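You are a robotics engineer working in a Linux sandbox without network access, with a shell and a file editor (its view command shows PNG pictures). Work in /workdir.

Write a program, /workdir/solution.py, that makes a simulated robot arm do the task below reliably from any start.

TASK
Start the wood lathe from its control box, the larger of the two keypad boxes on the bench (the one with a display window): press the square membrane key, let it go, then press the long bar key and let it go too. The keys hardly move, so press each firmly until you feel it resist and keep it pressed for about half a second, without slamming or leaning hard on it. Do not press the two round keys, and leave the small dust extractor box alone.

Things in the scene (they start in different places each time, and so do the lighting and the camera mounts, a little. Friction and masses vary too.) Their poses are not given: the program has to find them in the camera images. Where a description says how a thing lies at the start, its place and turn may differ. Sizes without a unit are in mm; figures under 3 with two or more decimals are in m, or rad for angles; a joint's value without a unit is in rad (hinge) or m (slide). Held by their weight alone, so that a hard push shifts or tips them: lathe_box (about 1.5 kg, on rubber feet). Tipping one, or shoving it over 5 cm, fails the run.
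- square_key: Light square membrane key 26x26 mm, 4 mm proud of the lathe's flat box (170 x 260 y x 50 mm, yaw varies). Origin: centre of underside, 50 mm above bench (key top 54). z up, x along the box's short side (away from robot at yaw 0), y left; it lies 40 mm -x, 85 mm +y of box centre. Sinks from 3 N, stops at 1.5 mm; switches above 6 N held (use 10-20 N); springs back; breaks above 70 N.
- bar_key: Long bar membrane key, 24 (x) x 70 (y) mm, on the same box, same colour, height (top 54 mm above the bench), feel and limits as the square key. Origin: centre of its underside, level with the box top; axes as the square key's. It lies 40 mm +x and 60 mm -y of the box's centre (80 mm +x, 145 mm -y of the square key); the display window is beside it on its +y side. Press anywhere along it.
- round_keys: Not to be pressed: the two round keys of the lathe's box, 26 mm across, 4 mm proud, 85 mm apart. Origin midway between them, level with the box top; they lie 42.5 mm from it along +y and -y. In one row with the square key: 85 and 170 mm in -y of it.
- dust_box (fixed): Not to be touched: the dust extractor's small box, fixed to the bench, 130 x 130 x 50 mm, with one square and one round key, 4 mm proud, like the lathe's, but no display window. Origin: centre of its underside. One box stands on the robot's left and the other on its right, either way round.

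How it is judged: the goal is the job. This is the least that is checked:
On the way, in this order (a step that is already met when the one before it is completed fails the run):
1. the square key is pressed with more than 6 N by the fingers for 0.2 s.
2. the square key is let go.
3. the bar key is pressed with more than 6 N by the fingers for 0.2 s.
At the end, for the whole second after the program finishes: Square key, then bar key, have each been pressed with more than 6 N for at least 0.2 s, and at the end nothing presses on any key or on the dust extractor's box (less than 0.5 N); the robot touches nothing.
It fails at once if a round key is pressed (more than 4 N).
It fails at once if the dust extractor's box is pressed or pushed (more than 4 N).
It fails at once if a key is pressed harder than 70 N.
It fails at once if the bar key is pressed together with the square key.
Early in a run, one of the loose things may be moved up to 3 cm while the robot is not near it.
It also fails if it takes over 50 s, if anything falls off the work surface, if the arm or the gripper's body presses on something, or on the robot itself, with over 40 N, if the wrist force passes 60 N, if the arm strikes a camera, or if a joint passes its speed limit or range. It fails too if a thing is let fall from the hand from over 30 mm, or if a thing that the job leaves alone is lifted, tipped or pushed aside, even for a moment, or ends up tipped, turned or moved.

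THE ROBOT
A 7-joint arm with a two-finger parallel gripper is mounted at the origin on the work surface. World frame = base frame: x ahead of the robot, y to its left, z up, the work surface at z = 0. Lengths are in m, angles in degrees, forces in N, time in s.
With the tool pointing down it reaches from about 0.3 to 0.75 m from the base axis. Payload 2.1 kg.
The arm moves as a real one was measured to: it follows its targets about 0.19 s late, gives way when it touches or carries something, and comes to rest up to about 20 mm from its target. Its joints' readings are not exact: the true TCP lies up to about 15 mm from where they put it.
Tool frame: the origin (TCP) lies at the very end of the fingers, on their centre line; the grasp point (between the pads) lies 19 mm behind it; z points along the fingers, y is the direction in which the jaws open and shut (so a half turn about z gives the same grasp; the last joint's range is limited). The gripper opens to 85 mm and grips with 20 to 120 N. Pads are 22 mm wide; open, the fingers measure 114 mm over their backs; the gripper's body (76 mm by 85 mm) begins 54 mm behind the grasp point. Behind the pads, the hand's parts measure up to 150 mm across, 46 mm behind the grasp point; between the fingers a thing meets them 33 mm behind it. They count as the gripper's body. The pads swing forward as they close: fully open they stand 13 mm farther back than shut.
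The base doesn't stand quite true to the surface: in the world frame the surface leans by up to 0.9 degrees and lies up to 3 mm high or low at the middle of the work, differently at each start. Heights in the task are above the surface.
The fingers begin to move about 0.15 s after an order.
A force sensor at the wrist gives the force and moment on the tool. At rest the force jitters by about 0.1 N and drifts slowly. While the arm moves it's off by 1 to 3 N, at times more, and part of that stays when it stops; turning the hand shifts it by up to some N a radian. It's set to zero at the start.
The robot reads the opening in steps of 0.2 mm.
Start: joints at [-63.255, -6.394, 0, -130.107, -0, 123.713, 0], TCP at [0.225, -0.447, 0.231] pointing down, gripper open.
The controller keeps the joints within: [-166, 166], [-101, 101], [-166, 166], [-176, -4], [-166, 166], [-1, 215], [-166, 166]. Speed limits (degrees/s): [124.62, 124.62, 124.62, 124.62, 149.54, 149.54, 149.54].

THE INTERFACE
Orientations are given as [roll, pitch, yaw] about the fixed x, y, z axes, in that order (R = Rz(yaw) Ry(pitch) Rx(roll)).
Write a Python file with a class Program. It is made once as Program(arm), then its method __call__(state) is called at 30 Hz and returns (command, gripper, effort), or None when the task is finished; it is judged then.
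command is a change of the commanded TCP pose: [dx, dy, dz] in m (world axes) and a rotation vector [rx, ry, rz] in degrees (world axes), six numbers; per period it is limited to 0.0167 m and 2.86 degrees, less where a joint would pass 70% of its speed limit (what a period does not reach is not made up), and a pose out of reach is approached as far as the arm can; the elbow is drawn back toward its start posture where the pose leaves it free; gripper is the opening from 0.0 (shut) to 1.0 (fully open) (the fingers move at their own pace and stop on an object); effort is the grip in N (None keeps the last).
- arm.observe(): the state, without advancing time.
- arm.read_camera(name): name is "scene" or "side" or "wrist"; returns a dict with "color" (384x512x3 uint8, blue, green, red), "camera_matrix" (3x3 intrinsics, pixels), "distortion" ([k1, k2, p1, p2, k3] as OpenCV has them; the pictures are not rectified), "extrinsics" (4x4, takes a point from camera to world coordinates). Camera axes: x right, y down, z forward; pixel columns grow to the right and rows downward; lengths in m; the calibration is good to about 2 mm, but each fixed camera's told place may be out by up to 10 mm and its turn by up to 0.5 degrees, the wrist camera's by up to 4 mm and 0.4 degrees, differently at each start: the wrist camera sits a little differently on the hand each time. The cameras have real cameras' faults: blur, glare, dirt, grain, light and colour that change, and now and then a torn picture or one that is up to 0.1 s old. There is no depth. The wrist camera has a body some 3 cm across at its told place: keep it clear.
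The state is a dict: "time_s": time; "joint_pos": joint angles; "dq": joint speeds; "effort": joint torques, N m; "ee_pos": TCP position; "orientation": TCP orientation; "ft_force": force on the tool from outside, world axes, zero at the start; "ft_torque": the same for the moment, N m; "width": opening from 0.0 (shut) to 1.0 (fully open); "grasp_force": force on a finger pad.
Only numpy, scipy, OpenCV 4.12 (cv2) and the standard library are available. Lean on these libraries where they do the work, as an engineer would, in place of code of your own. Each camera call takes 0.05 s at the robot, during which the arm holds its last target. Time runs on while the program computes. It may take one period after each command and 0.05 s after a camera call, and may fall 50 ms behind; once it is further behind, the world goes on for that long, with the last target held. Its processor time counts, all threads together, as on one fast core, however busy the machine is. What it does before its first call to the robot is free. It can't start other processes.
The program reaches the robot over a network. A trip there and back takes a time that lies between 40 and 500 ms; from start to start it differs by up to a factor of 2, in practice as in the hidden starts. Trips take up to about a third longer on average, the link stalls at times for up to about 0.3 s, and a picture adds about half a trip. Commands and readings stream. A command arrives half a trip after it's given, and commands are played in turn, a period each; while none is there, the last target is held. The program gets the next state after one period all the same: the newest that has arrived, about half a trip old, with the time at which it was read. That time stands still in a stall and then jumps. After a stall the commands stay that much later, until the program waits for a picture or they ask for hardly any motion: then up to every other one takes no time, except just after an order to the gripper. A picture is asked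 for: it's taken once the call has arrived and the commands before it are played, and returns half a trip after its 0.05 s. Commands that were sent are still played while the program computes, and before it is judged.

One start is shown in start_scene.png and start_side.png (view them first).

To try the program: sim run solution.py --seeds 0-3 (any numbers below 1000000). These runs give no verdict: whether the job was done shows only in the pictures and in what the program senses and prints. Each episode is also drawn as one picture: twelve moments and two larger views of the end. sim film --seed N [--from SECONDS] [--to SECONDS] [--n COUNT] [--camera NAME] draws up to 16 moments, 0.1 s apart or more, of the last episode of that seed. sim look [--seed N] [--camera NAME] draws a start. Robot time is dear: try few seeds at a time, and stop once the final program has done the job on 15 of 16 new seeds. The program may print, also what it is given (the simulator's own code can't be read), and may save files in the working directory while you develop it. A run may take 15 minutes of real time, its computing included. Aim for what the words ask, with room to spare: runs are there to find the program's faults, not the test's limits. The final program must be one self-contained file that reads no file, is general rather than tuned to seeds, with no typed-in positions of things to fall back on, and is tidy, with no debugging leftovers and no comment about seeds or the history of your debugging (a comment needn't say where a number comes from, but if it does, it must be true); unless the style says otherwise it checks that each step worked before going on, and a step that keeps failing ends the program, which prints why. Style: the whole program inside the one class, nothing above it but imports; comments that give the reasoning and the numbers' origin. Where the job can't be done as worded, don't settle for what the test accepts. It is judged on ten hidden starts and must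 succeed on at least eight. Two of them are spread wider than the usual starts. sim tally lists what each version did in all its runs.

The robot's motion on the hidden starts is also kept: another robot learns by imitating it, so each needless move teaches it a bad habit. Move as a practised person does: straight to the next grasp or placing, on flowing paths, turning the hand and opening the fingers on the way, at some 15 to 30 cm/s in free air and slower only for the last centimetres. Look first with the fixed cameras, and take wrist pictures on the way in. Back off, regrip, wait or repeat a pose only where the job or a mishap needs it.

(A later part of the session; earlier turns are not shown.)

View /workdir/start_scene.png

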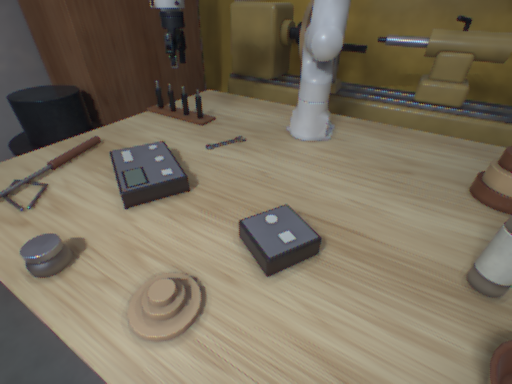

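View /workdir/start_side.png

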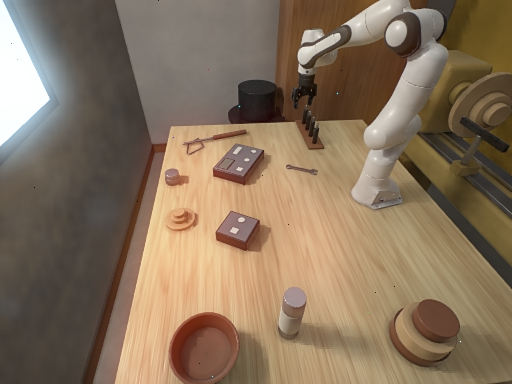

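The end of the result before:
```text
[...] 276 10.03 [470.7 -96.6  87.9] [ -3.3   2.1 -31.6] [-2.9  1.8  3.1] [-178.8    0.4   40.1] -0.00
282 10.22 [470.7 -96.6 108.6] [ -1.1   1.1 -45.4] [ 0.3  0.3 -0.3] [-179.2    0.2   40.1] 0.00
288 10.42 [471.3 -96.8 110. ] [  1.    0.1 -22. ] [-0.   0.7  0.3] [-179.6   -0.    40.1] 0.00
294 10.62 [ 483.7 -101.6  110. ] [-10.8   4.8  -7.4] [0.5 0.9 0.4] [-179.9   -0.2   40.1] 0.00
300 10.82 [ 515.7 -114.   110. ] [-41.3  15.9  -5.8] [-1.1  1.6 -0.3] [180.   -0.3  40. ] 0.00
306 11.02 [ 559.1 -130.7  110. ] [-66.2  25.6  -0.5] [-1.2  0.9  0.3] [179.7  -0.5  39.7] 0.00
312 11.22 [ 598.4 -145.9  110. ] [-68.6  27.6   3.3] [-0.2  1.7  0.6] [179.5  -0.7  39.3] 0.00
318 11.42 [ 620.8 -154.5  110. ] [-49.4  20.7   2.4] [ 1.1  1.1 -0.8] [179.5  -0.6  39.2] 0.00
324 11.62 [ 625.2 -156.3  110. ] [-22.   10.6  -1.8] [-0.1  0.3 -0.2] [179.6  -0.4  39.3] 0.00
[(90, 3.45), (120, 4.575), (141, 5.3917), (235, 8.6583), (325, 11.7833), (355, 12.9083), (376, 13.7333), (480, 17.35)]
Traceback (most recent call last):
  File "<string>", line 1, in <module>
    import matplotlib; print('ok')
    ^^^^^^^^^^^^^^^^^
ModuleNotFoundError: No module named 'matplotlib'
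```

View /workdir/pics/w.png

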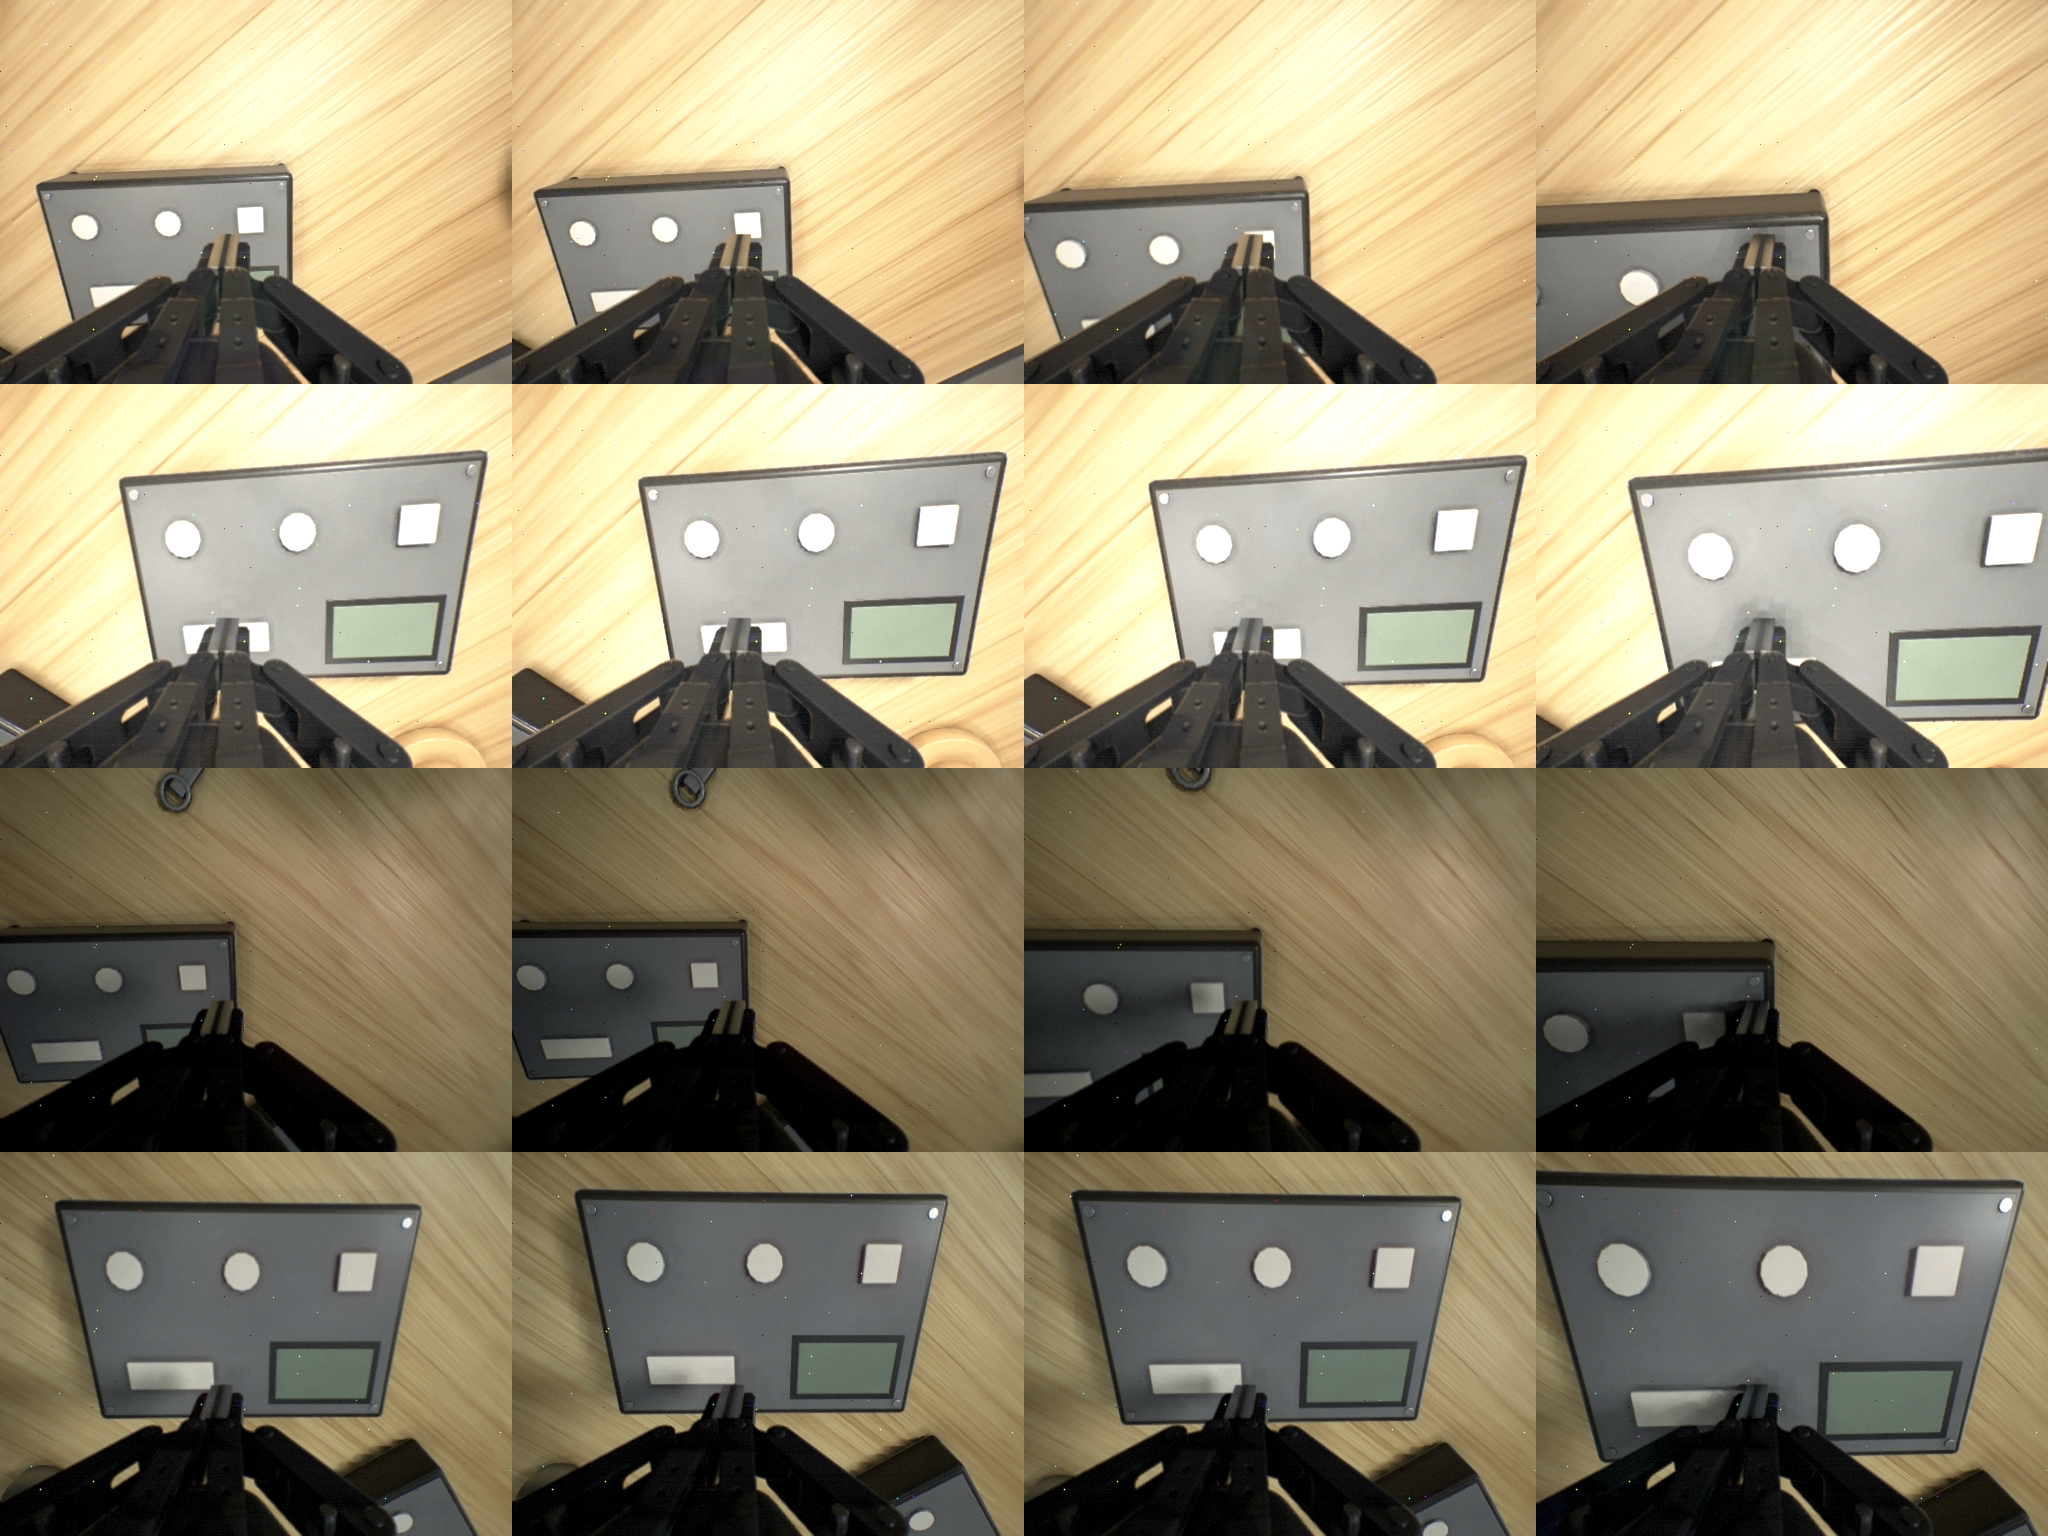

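```bash
cd /workdir; cat > solution.py <<'E'
import cv2
import numpy as np
from scipy.interpolate import CubicHermiteSpline
from scipy.optimize import least_squares


class Program:
    """Starts the lathe: presses the square key, then the bar key, with shut fingers.

    The fixed cameras find the box by the layout of its keys. A wrist picture on the
    way in places it relative to the hand, which cancels the error of the joint
    readings and any shift of the box. Each press is made by feel and is checked with
    a wrist picture while the key is held, when the arm stands still anyway.

    Units are m, rad, N and s. The box's pose is [x, y, height of the key tops, yaw].
    The steps are generators that yield one command per period.
    """

    # The keypad, from the task: centre in the box's frame, size, whether round.
    KEYS = {
        "square": ((-0.040, 0.085), (0.026, 0.026), False),
        "bar": ((0.040, -0.060), (0.024, 0.070), False),
        "middle round": ((-0.040, 0.0), (0.026, 0.026), True),
        "end round": ((-0.040, -0.085), (0.026, 0.026), True),
    }
    KEY_TOP = 0.054

    PERIOD = 1 / 30
    LAG = 0.28          # order to reading: the arm's 0.19 s and a trip of about 0.09 s
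    STIFFNESS = 550.0   # N/m, measured with the arm pressing down on the box
    GRIP = 30.0         # only has to keep the empty fingers together

    TRAVEL_SPEED = 0.21  # mean over a move; a cubic peaks at 1.5 times its mean
    TURN_SPEED = np.radians(50)  # likewise, so the peak stays under the 86 deg/s allowed
    TOUCH_SPEED = 0.03
    SLOW_ZONE = 0.012   # touch speed from this far above a key: covers the height's error
    LOOK_HEIGHT = 0.10  # from here the wrist camera has the whole row of keys in view
    HOP_HEIGHT = 0.035  # the keys stand 4 mm proud and the arm sags about 10 mm

    TOUCH_FORCE = 4.0   # above the 3 N by which the sensor errs in motion
    FIRM_FORCE = 10.0   # the task asks for 10 to 20 N ...
    PRESS_FORCE = 15.0  # ... so aim for the middle
    HOLD = 0.25         # letting go takes a LAG, which makes it half a second in all
    ON_KEY = 0.010      # keys are 24 mm or more across: the tips' centre is then on one
    TRIES = 3

    def __init__(self, arm):
        self.arm = arm
        self.state = None
        self.box = None
        self.target = None            # commanded [x, y, z, yaw] of the TCP
        self.velocity = np.zeros(4)   # its rate of change
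        self.history = []             # [time, x, y, z] of the targets given
        self.steps = self.job()

    def __call__(self, state):
        self.state = state
        command = next(self.steps, None)
        return None if command is None else (command, 0.0, self.GRIP)

    # ------------------------------------------------------------------ the job

    def job(self):
        self.target = np.r_[self.state["ee_pos"], np.radians(self.state["orientation"][2])]
        try:
            self.find_box()
            yield from self.glide(self.above("square", self.LOOK_HEIGHT), climb=-0.10)
            yield from self.look_from_above()
            yield from self.operate("square", leaving_speed=0.15)
            yield from self.glide(self.above("bar", self.HOP_HEIGHT), climb=-0.06)
            yield from self.operate("bar", leaving_speed=0.15)
            yield from self.withdraw()
            print("Done: the square key and then the bar key were pressed and let go.")
        except RuntimeError as reason:
            print("Stopped:", reason)
            if self.state["ee_pos"][2] < self.KEY_TOP + self.LOOK_HEIGHT / 2:
                yield from self.glide(self.target + [0, 0, self.LOOK_HEIGHT, 0])

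    def operate(self, key, leaving_speed):
        """Presses a key and lifts off it; tries again if the press was weak or beside it."""
        for _ in range(self.TRIES):
            fault = yield from self.press(key)
            spot = self.state["ee_pos"][:2]
            seen = False
            if not fault:
                release_time = self.state["time_s"] + self.HOLD
                # At the square key only the nearer round key is in view. One is enough,
                # as height and yaw are known by now.
                seen = self.look(least_keys=1, height_doubt=0.002, yaw_doubt=0.01)
                self.state = self.arm.observe()
                while self.state["time_s"] < release_time:
                    yield self.move(np.zeros(4))
                if self.state["ft_force"][2] < self.FIRM_FORCE - self.TOUCH_FORCE:
                    fault = "the force faded while it was held"

            # Straight up first, so that the tips don't drag over the keypad.
            lift = self.target.copy()
            lift[2] = self.state["ee_pos"][2] + 0.02
            yield from self.glide(lift, climb=leaving_speed, speed=0.15)
            if seen and not fault and self.is_on(key, spot):
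                return
            yield from self.glide(self.above("square", self.LOOK_HEIGHT))
            yield from self.look_from_above()
            if not fault and self.is_on(key, spot):
                return
            print(f"The {key} key: {fault or 'the press was beside it'}.")
            if key != "square":
                yield from self.glide(self.above(key, self.HOP_HEIGHT), climb=-0.06)
        raise RuntimeError(f"could not press the {key} key in {self.TRIES} tries.")

    def press(self, key):
        """Homes in on a key and pushes until it resists firmly. Returns a fault or None."""
        if self.state["width"] > 0.05:
            raise RuntimeError("the fingers did not shut.")
        goal = self.above(key, 0.0)[:3]
        deadline = self.state["time_s"] + 6.0
        free_forces = []
        while self.state["time_s"] < deadline:
            tip = self.state["ee_pos"]
            height = tip[2] - goal[2]
            # The sensor's offset changes with motion: zero it on the way down.
            if height > self.SLOW_ZONE or not free_forces:
                free_forces.append(self.state["ft_force"][2])
            force = self.state["ft_force"][2] - np.median(free_forces[-15:])
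            if force > self.FIRM_FORCE:
                return "it met something too high up" if height > 0.02 else None
            if height < -0.02:
                return "nothing resisted"

            # Feedback acts on where the orders still under way will bring the tips.
            pending = self.pending()
            error = goal - (tip + pending)
            wanted = np.zeros(4)
            if force > self.TOUCH_FORCE:
                lacking = self.PRESS_FORCE - force + self.STIFFNESS * pending[2]
                wanted[2] = -np.clip(6 * lacking / self.STIFFNESS, 0, self.TOUCH_SPEED)
            else:
                # Friction leaves the arm beside its target, so steer by the readings.
                wanted[:2] = np.clip(4 * error[:2], -0.1, 0.1)
                sink = np.clip(4 * (-error[2] - self.SLOW_ZONE), 0, 0.12) + self.TOUCH_SPEED
                # A funnel, 5 mm in radius at its foot: outside it the descent eases off.
                funnel = 0.005 + 0.6 * max(-error[2] - self.SLOW_ZONE / 2, 0)
                wanted[2] = -sink * np.clip(1 + (funnel - np.hypot(*error[:2])) / 0.003, 0, 1)
            if self.link_stalled():
                wanted[:] = 0
            yield self.move(self.velocity + 0.5 * (wanted - self.velocity))
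        return "no firm press within 6 s"

    def withdraw(self):
        """Rises clear of the keypad and checks that the hand has let go."""
        yield from self.glide(self.target + [0, 0, 0.05, 0], speed=0.1)
        for _ in range(60):
            if (self.state["ee_pos"][2] > self.box[2] + 0.02
                    and np.linalg.norm(self.state["ft_force"]) < self.FIRM_FORCE / 2):
                return
            yield self.move(np.zeros(4))
        raise RuntimeError("the hand did not come clear of the keypad.")

    def look_from_above(self):
        """Places the box with the wrist camera, from a little higher each time it fails."""
        for attempt in range(2 * self.TRIES):
            # Two keys fix the pose too, but less well: they do only as a last resort.
            least_keys = 3 if attempt < self.TRIES else 2
            if self.look(least_keys, height_doubt=0.012, yaw_doubt=0.1):
                return
            # A new viewpoint widens the view and moves the glare.
            yield from self.glide(self.target + [0, 0, 0.02, 0])
        raise RuntimeError("the wrist camera does not see the lathe's keys.")

    def above(self, key, height):
        """TCP pose over a key, the hand square to the box (a half turn is the same)."""
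        xy = self.box[:2] + self.rotation(self.box[3]) @ self.KEYS[key][0]
        return np.r_[xy, self.box[2] + height, (self.box[3] + np.pi / 2) % np.pi - np.pi / 2]

    def is_on(self, key, spot):
        offset = self.rotation(-self.box[3]) @ (spot - self.above(key, 0.0)[:2])
        size = np.array(self.KEYS[key][1])
        return np.all(np.abs(offset) < self.ON_KEY + (size - size.min()) / 2)

    # ------------------------------------------------------------------- motion

    def move(self, velocity):
        """The command that advances the target at this velocity for one period."""
        self.history.append(np.r_[self.state["time_s"], self.target[:3]])
        self.velocity = velocity
        step = velocity * self.PERIOD
        self.target = self.target + step
        return [*step[:3], 0.0, 0.0, np.degrees(step[3])]

    def glide(self, goal, climb=0.0, speed=TRAVEL_SPEED):
        """Flows on from the present motion to a pose, arriving with this upward speed."""
        way = goal - self.target
        duration = max(np.linalg.norm(way[:3]) / speed, abs(way[3]) / self.TURN_SPEED, 0.25)
        times = np.arange(np.ceil(duration / self.PERIOD) + 1) * self.PERIOD
        path = CubicHermiteSpline(times[[0, -1]], [self.target, goal],
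                                  [self.velocity, [0, 0, climb, 0]])
        for pose in path(times[1:]):
            yield self.move((pose - self.target) / self.PERIOD)

    def pending(self):
        """The commanded motion that the readings don't show yet."""
        times, *axes = np.transpose(self.history)
        then = self.state["time_s"] - self.LAG
        return self.target[:3] - [np.interp(then, times, axis) for axis in axes]

    def link_stalled(self):
        """True once the readings have stood still for two periods."""
        return self.state["time_s"] == self.history[-2][0]

    # ------------------------------------------------------------------- vision

    def find_box(self):
        """Searches the arm's reach, at any yaw, for the lathe's layout of keys.

        The dust extractor's box has two keys only, so it can't fit the layout.
        """
        # At 4 mm a pixel all keys pass for discs; the bar counts as two, near its ends.
        pixel = 0.004
        bar = np.array(self.KEYS["bar"][0])
        spots = [self.KEYS[key][0] for key in self.KEYS if key != "bar"]
        spots += [bar + (0, 0.02), bar - (0, 0.02)]
        bench = np.array([0.5, 0.0, self.KEY_TOP, 0.0])
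        for _ in range(self.TRIES):
            finds = []
            for camera in ("scene", "side"):
                view, _ = self.top_view(self.arm.read_camera(camera), bench, (0.4, 0.65), pixel)
                discs = self.likeness(view, "end round", pixel)
                discs = (discs + cv2.dilate(discs, np.ones((3, 3)))) / 2
                score, place, yaw = self.best_layout(
                    [discs] * len(spots), spots, np.radians(np.arange(-180, 180, 5)), pixel)
                if score > 0.6:
                    finds.append((score, bench + np.r_[place, 0, yaw]))
            if finds:
                best = max(finds, key=lambda find: find[0])[1]
                # The cameras' errors are independent: average them where they agree.
                self.box = np.mean([pose for _, pose in finds
                                    if np.all(np.abs(pose - best) < [0.05, 0.05, 1, 0.3])], axis=0)
                return
        raise RuntimeError("neither fixed camera sees the lathe's control box.")

    def look(self, least_keys, height_doubt, yaw_doubt):
        """Corrects the box's pose from a wrist picture. False if too few keys show."""
        picture = self.arm.read_camera("wrist")
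        found = self.find_keys(picture)
        if len(found) < least_keys:
            return False
        eye = picture["extrinsics"][:3, 3]
        layout = np.array([self.KEYS[key][0] for key in found])
        points = np.array(list(found.values()))

        def misfit(pose):
            # In mm. The keys were found at the assumed height; their rays pass any other
            # height farther apart or closer together, which is what gives the height.
            hits = eye[:2] + (points - eye[:2]) * (eye[2] - pose[2]) / (eye[2] - self.box[2])
            keys = pose[:2] + layout @ self.rotation(pose[3]).T
            return np.r_[1000 * (hits - keys).ravel(),
                         (pose - self.box)[2:] / [height_doubt, yaw_doubt]]

        fit = least_squares(misfit, self.box, method="lm")
        if np.abs(fit.fun).max() > 3.0:   # a torn picture, or something that is no key
            return False
        self.box = fit.x
        return True

    def find_keys(self, picture):
        """World x and y of the keys that show whole in a wrist picture, by name."""
        # The view spans the keys and 60 mm around: the box may have been moved 30 mm,
        # and the fixed cameras and the joint readings are each out by up to 15 mm.
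        pixel, slack, half = 0.001, 6, (0.115, 0.16)
        view, inside = self.top_view(picture, self.box, half, pixel)
        inside = cv2.erode(inside, np.ones((29, 29)))
        maps = [self.likeness(view, key, pixel) * inside for key in self.KEYS]
        spots = [centre for centre, _, _ in self.KEYS.values()]
        # The slack allows for the scale that a wrong height gives; the cube lets sharp
        # matches outvote the grain of the wood.
        votes = [cv2.dilate(np.maximum(m, 0) ** 3, np.ones((slack + 1, slack + 1))) for m in maps]
        _, place, turn = self.best_layout(votes, spots, np.radians(np.arange(-12, 13, 3)), pixel,
                                          within=0.06)
        middle = np.array(view.shape[::-1]) // 2
        found = {}
        for key, spot, likeness in zip(self.KEYS, spots, maps):
            expected = np.round(middle + (place + self.rotation(turn) @ spot) / pixel)
            near = cv2.circle(np.zeros(view.shape, np.uint8), expected.astype(int), 2 * slack, 1, -1)
            _, score, _, peak = cv2.minMaxLoc(likeness, near)
            if score > 0.8:
                found[key] = self.box[:2] + self.rotation(self.box[3]) @ (peak - middle) * pixel
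        return found

    def top_view(self, picture, pose, half, pixel):
        """The picture as seen from straight above, on the level plane through a pose.

        Returns log brightness, which makes contrast independent of the lighting, and a
        mask of what the picture covers. Columns run along the pose's x, rows along its y.
        """
        middle = np.round(np.array(half) / pixel).astype(int)
        axes = np.r_[self.rotation(pose[3]) * pixel, [[0, 0]]]
        camera = picture["extrinsics"]
        to_ray = camera[:3, :3].T @ np.c_[axes, pose[:3] - axes @ middle - camera[:3, 3]]
        maps = cv2.initUndistortRectifyMap(
            picture["camera_matrix"], picture["distortion"], np.linalg.inv(to_ray), np.eye(3),
            2 * middle + 1, cv2.CV_32FC1)
        grey = cv2.medianBlur(cv2.cvtColor(picture["color"], cv2.COLOR_BGR2GRAY), 3)
        view = cv2.remap(np.log(grey + np.float32(8)), *maps, cv2.INTER_LINEAR,
                         borderMode=cv2.BORDER_REPLICATE)
        return view, cv2.remap(np.ones_like(grey), *maps, cv2.INTER_NEAREST)

    def likeness(self, view, key, pixel):
        """Per pixel, the correlation with this light key amid 10 mm of dark box top."""
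        _, size, is_round = self.KEYS[key]
        nx, ny = np.ceil((np.array(size) / 2 + 0.010) / pixel).astype(int)
        y, x = np.abs(np.mgrid[-ny:ny + 1, -nx:nx + 1]) * pixel
        depth = (size[0] / 2 - np.hypot(x, y) if is_round
                 else np.minimum(size[0] / 2 - x, size[1] / 2 - y))
        shape = np.clip(depth / pixel + 0.5, 0, 1).astype(np.float32)
        padded = cv2.copyMakeBorder(view, ny, ny, nx, nx, cv2.BORDER_REPLICATE)
        return cv2.matchTemplate(padded, shape, cv2.TM_CCOEFF_NORMED)

    def best_layout(self, maps, spots, turns, pixel, within=1.0):
        """Mean score, offset from the view's middle and turn at which the spots fit best."""
        size = maps[0].shape[::-1]
        middle = np.array(size) // 2
        allowed = cv2.circle(np.zeros(maps[0].shape, np.uint8), middle, int(within / pixel), 1, -1)
        fits = []
        for turn in turns:
            total = sum(cv2.warpAffine(m, np.c_[np.eye(2), -self.rotation(turn) @ spot / pixel],
                                       size, flags=cv2.INTER_NEAREST)
                        for m, spot in zip(maps, spots))
            _, score, _, peak = cv2.minMaxLoc(total, allowed)
            fits.append((score / len(spots), (peak - middle) * pixel, turn))
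        return max(fits, key=lambda fit: fit[0])

    @staticmethod
    def rotation(angle):
        return np.array([[np.cos(angle), -np.sin(angle)], [np.sin(angle), np.cos(angle)]])
E
cat > dev/off.py <<'E'
import sys,pickle,glob,time,cv2,numpy as np
sys.path.insert(0,'.');from solution import Program
cv2.setNumThreads(1);np.set_printoptions(precision=1,suppress=True,linewidth=200)
class Arm:
    def read_camera(s,n): return s.d[n]
a=Arm()
class P(Program):
    def best_layout(s,*x,**k):
        r=super().best_layout(*x,**k); s.sc.append(round(r[0],2)); return r
    def find_keys(s,p):
        s.f=super().find_keys(p); return s.f
p=P(a)
S=np.array([1e3,1e3,1e3,57.3])
for f in sorted(glob.glob('data/g*.pkl')):
    a.d=pickle.load(open(f,'rb'));p.sc=[];t=time.time();p.find_box();t=time.time()-t;b=p.box.copy()
    # blank the box out: best false score
    for n in('scene','side'):
        q=a.d[n];T=np.linalg.inv(q['extrinsics'])
        c=np.array([[x,y] for x,y in((-.08,-.125),(.08,-.125),(.08,.125),(-.08,.125))])@p.rotation(b[3]).T+b[:2]
        u=(np.c_[c,[.054]*4]@T[:3,:3].T+T[:3,3])@q['camera_matrix'].T
        q['color']=cv2.fillPoly(q['color'].copy(),[(u[:,:2]/u[:,2:]).astype(np.int32)],(60,60,60))
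    p.TRIES=1
    try:p.find_box()
    except RuntimeError: pass
    print(b*S,p.sc,'%.3f'%t)
for f in ('data/e1_3101.pkl','data/e1_3102.pkl'):
    log,pics,r=pickle.load(open(f,'rb'))
    b=np.r_[(r[0][2]+r[1][2])/2,.054,np.radians(r[0][1]+r[1][1])/2];print('fixed',b*S)
    for i,pic,st in pics:
        a.d={'wrist':pic};p.box=b.copy();t=time.time();ok=p.look(1,.012,.1)
        print(i,ok,p.box*S,p.above('square',0)*S,list(p.f),st['ee_pos']*1e3,'%.3f'%(time.time()-t))
E
python3 dev/off.py
```

```text
[606. 226.  54. -25.] [0.82, 0.81, 0.49, 0.49] 0.070
[524. 266.  54.  -5.] [0.83, 0.84, 0.46, 0.47] 0.068
[602. 182.  54. -45.] [0.71, 0.79, 0.47, 0.43] 0.066
[ 556. -136.   54.   40.] [0.8, 0.79, 0.48, 0.48] 0.068
[ 552. -234.   54.  -15.] [0.82, 0.82, 0.5, 0.5] 0.068
[550.  132.   54.  -32.5] [0.77, 0.8, 0.5, 0.49] 0.069
[512. 206.  54. -15.] [0.69, 0.84, 0.53, 0.51] 0.067
[500. 166.  54.  10.] [0.81, 0.85, 0.5, 0.46] 0.066
[ 524. -156.   54.  -25.] [0.79, 0.81, 0.5, 0.47] 0.066
[ 484. -276.   54.  -25.] [0.78, 0.78, 0.49, 0.46] 0.066
[430. 210.  54.  15.] [0.79, 0.76, 0.47, 0.51] 0.066
[ 466. -174.   54.   15.] [0.81, 0.82, 0.47, 0.47] 0.066
fixed [552. 130.  54. -35.]
90 True [573.9 125.3  65.  -32.1] [585.2 218.6  65.  -32.1] ['square', 'middle round', 'end round'] [561.5 221.4 153.5] 0.015
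120 True [576.6 107.6  64.1 -31.9] [587.5 200.9  64.1 -31.9] ['middle round', 'end round'] [566.4 219.7 150.1] 0.014
141 True [576.6 106.1  62.7 -32.5] [588.5 199.2  62.7 -32.5] ['middle round', 'end round'] [562.9 219.   93.4] 0.013
226 False [552. 130.  54. -35.] [568.  222.6  54.  -35. ] [] [565.1 218.9  61. ] 0.012
316 True [571.7 108.7  62.6 -32.1] [583.1 201.9  62.6 -32.1] ['square', 'middle round', 'end round'] [552.   54.9 101.3] 0.013
346 True [571.6 108.5  62.6 -32.1] [582.9 201.7  62.6 -32.1] ['square', 'middle round', 'end round'] [550.9  55.5 101.2] 0.013
367 True [571.5 108.9  63.4 -32.1] [582.9 202.2  63.4 -32.1] ['square', 'middle round', 'end round'] [546.5  55.7  93.1] 0.013
456 True [571.1 110.1  63.1 -31.9] [582.  203.4  63.1 -31.9] ['square', 'middle round', 'end round'] [546.5  56.   59.3] 0.014
fixed [ 556. -136.   54.   40.]
90 True [ 582.3 -160.6   65.5   39.1] [ 497.7 -119.9   65.5   39.1] ['square', 'bar', 'middle round', 'end round'] [461.4 -92.  155.9] 0.013
120 True [ 582.6 -160.6   65.    39.3] [ 497.8 -120.    65.    39.3] ['square', 'bar', 'middle round', 'end round'] [461.9 -92.6 156. ] 0.012
141 True [ 590.8 -160.3   54.    40. ] [ 505.5 -120.9   54.    40. ] ['middle round'] [464.6 -94.1  96.3] 0.012
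235 True [538.3 -94.7  54.   40. ] [453.  -55.3  54.   40. ] ['end round'] [467.3 -94.5  56. ] 0.013
325 True [ 582.3 -163.4   60.1   39.2] [ 497.6 -122.8   60.1   39.2] ['square', 'bar', 'middle round', 'end round'] [ 616.6 -150.4  104.7] 0.013
355 True [ 582.1 -163.6   60.    39.2] [ 497.4 -123.    60.    39.2] ['square', 'bar', 'middle round', 'end round'] [ 621.6 -151.8  104.3] 0.012
376 True [ 582.2 -163.4   61.2   39. ] [ 497.6 -122.6   61.2   39. ] ['square', 'middle round', 'end round'] [ 616.9 -150.7   91.2] 0.013
480 True [ 581.9 -162.5   60.5   39.4] [ 497.1 -122.2   60.5   39.4] ['square', 'middle round', 'end round'] [ 617.6 -151.    56. ] 0.013
```

```bash
cd /workdir; sim film --seed 0 --from 2.0 --to 5.0 --n 16 --camera scene;  sim film --seed 1 --from 0.3 --to 3.5 --n 16 --camera scene
```

```text
picture: /workdir/pics/part_0_0.png
picture: /workdir/pics/part_1_1.png
```

View /workdir/pics/part_0_0.png

View /workdir/pics/part_1_1.png

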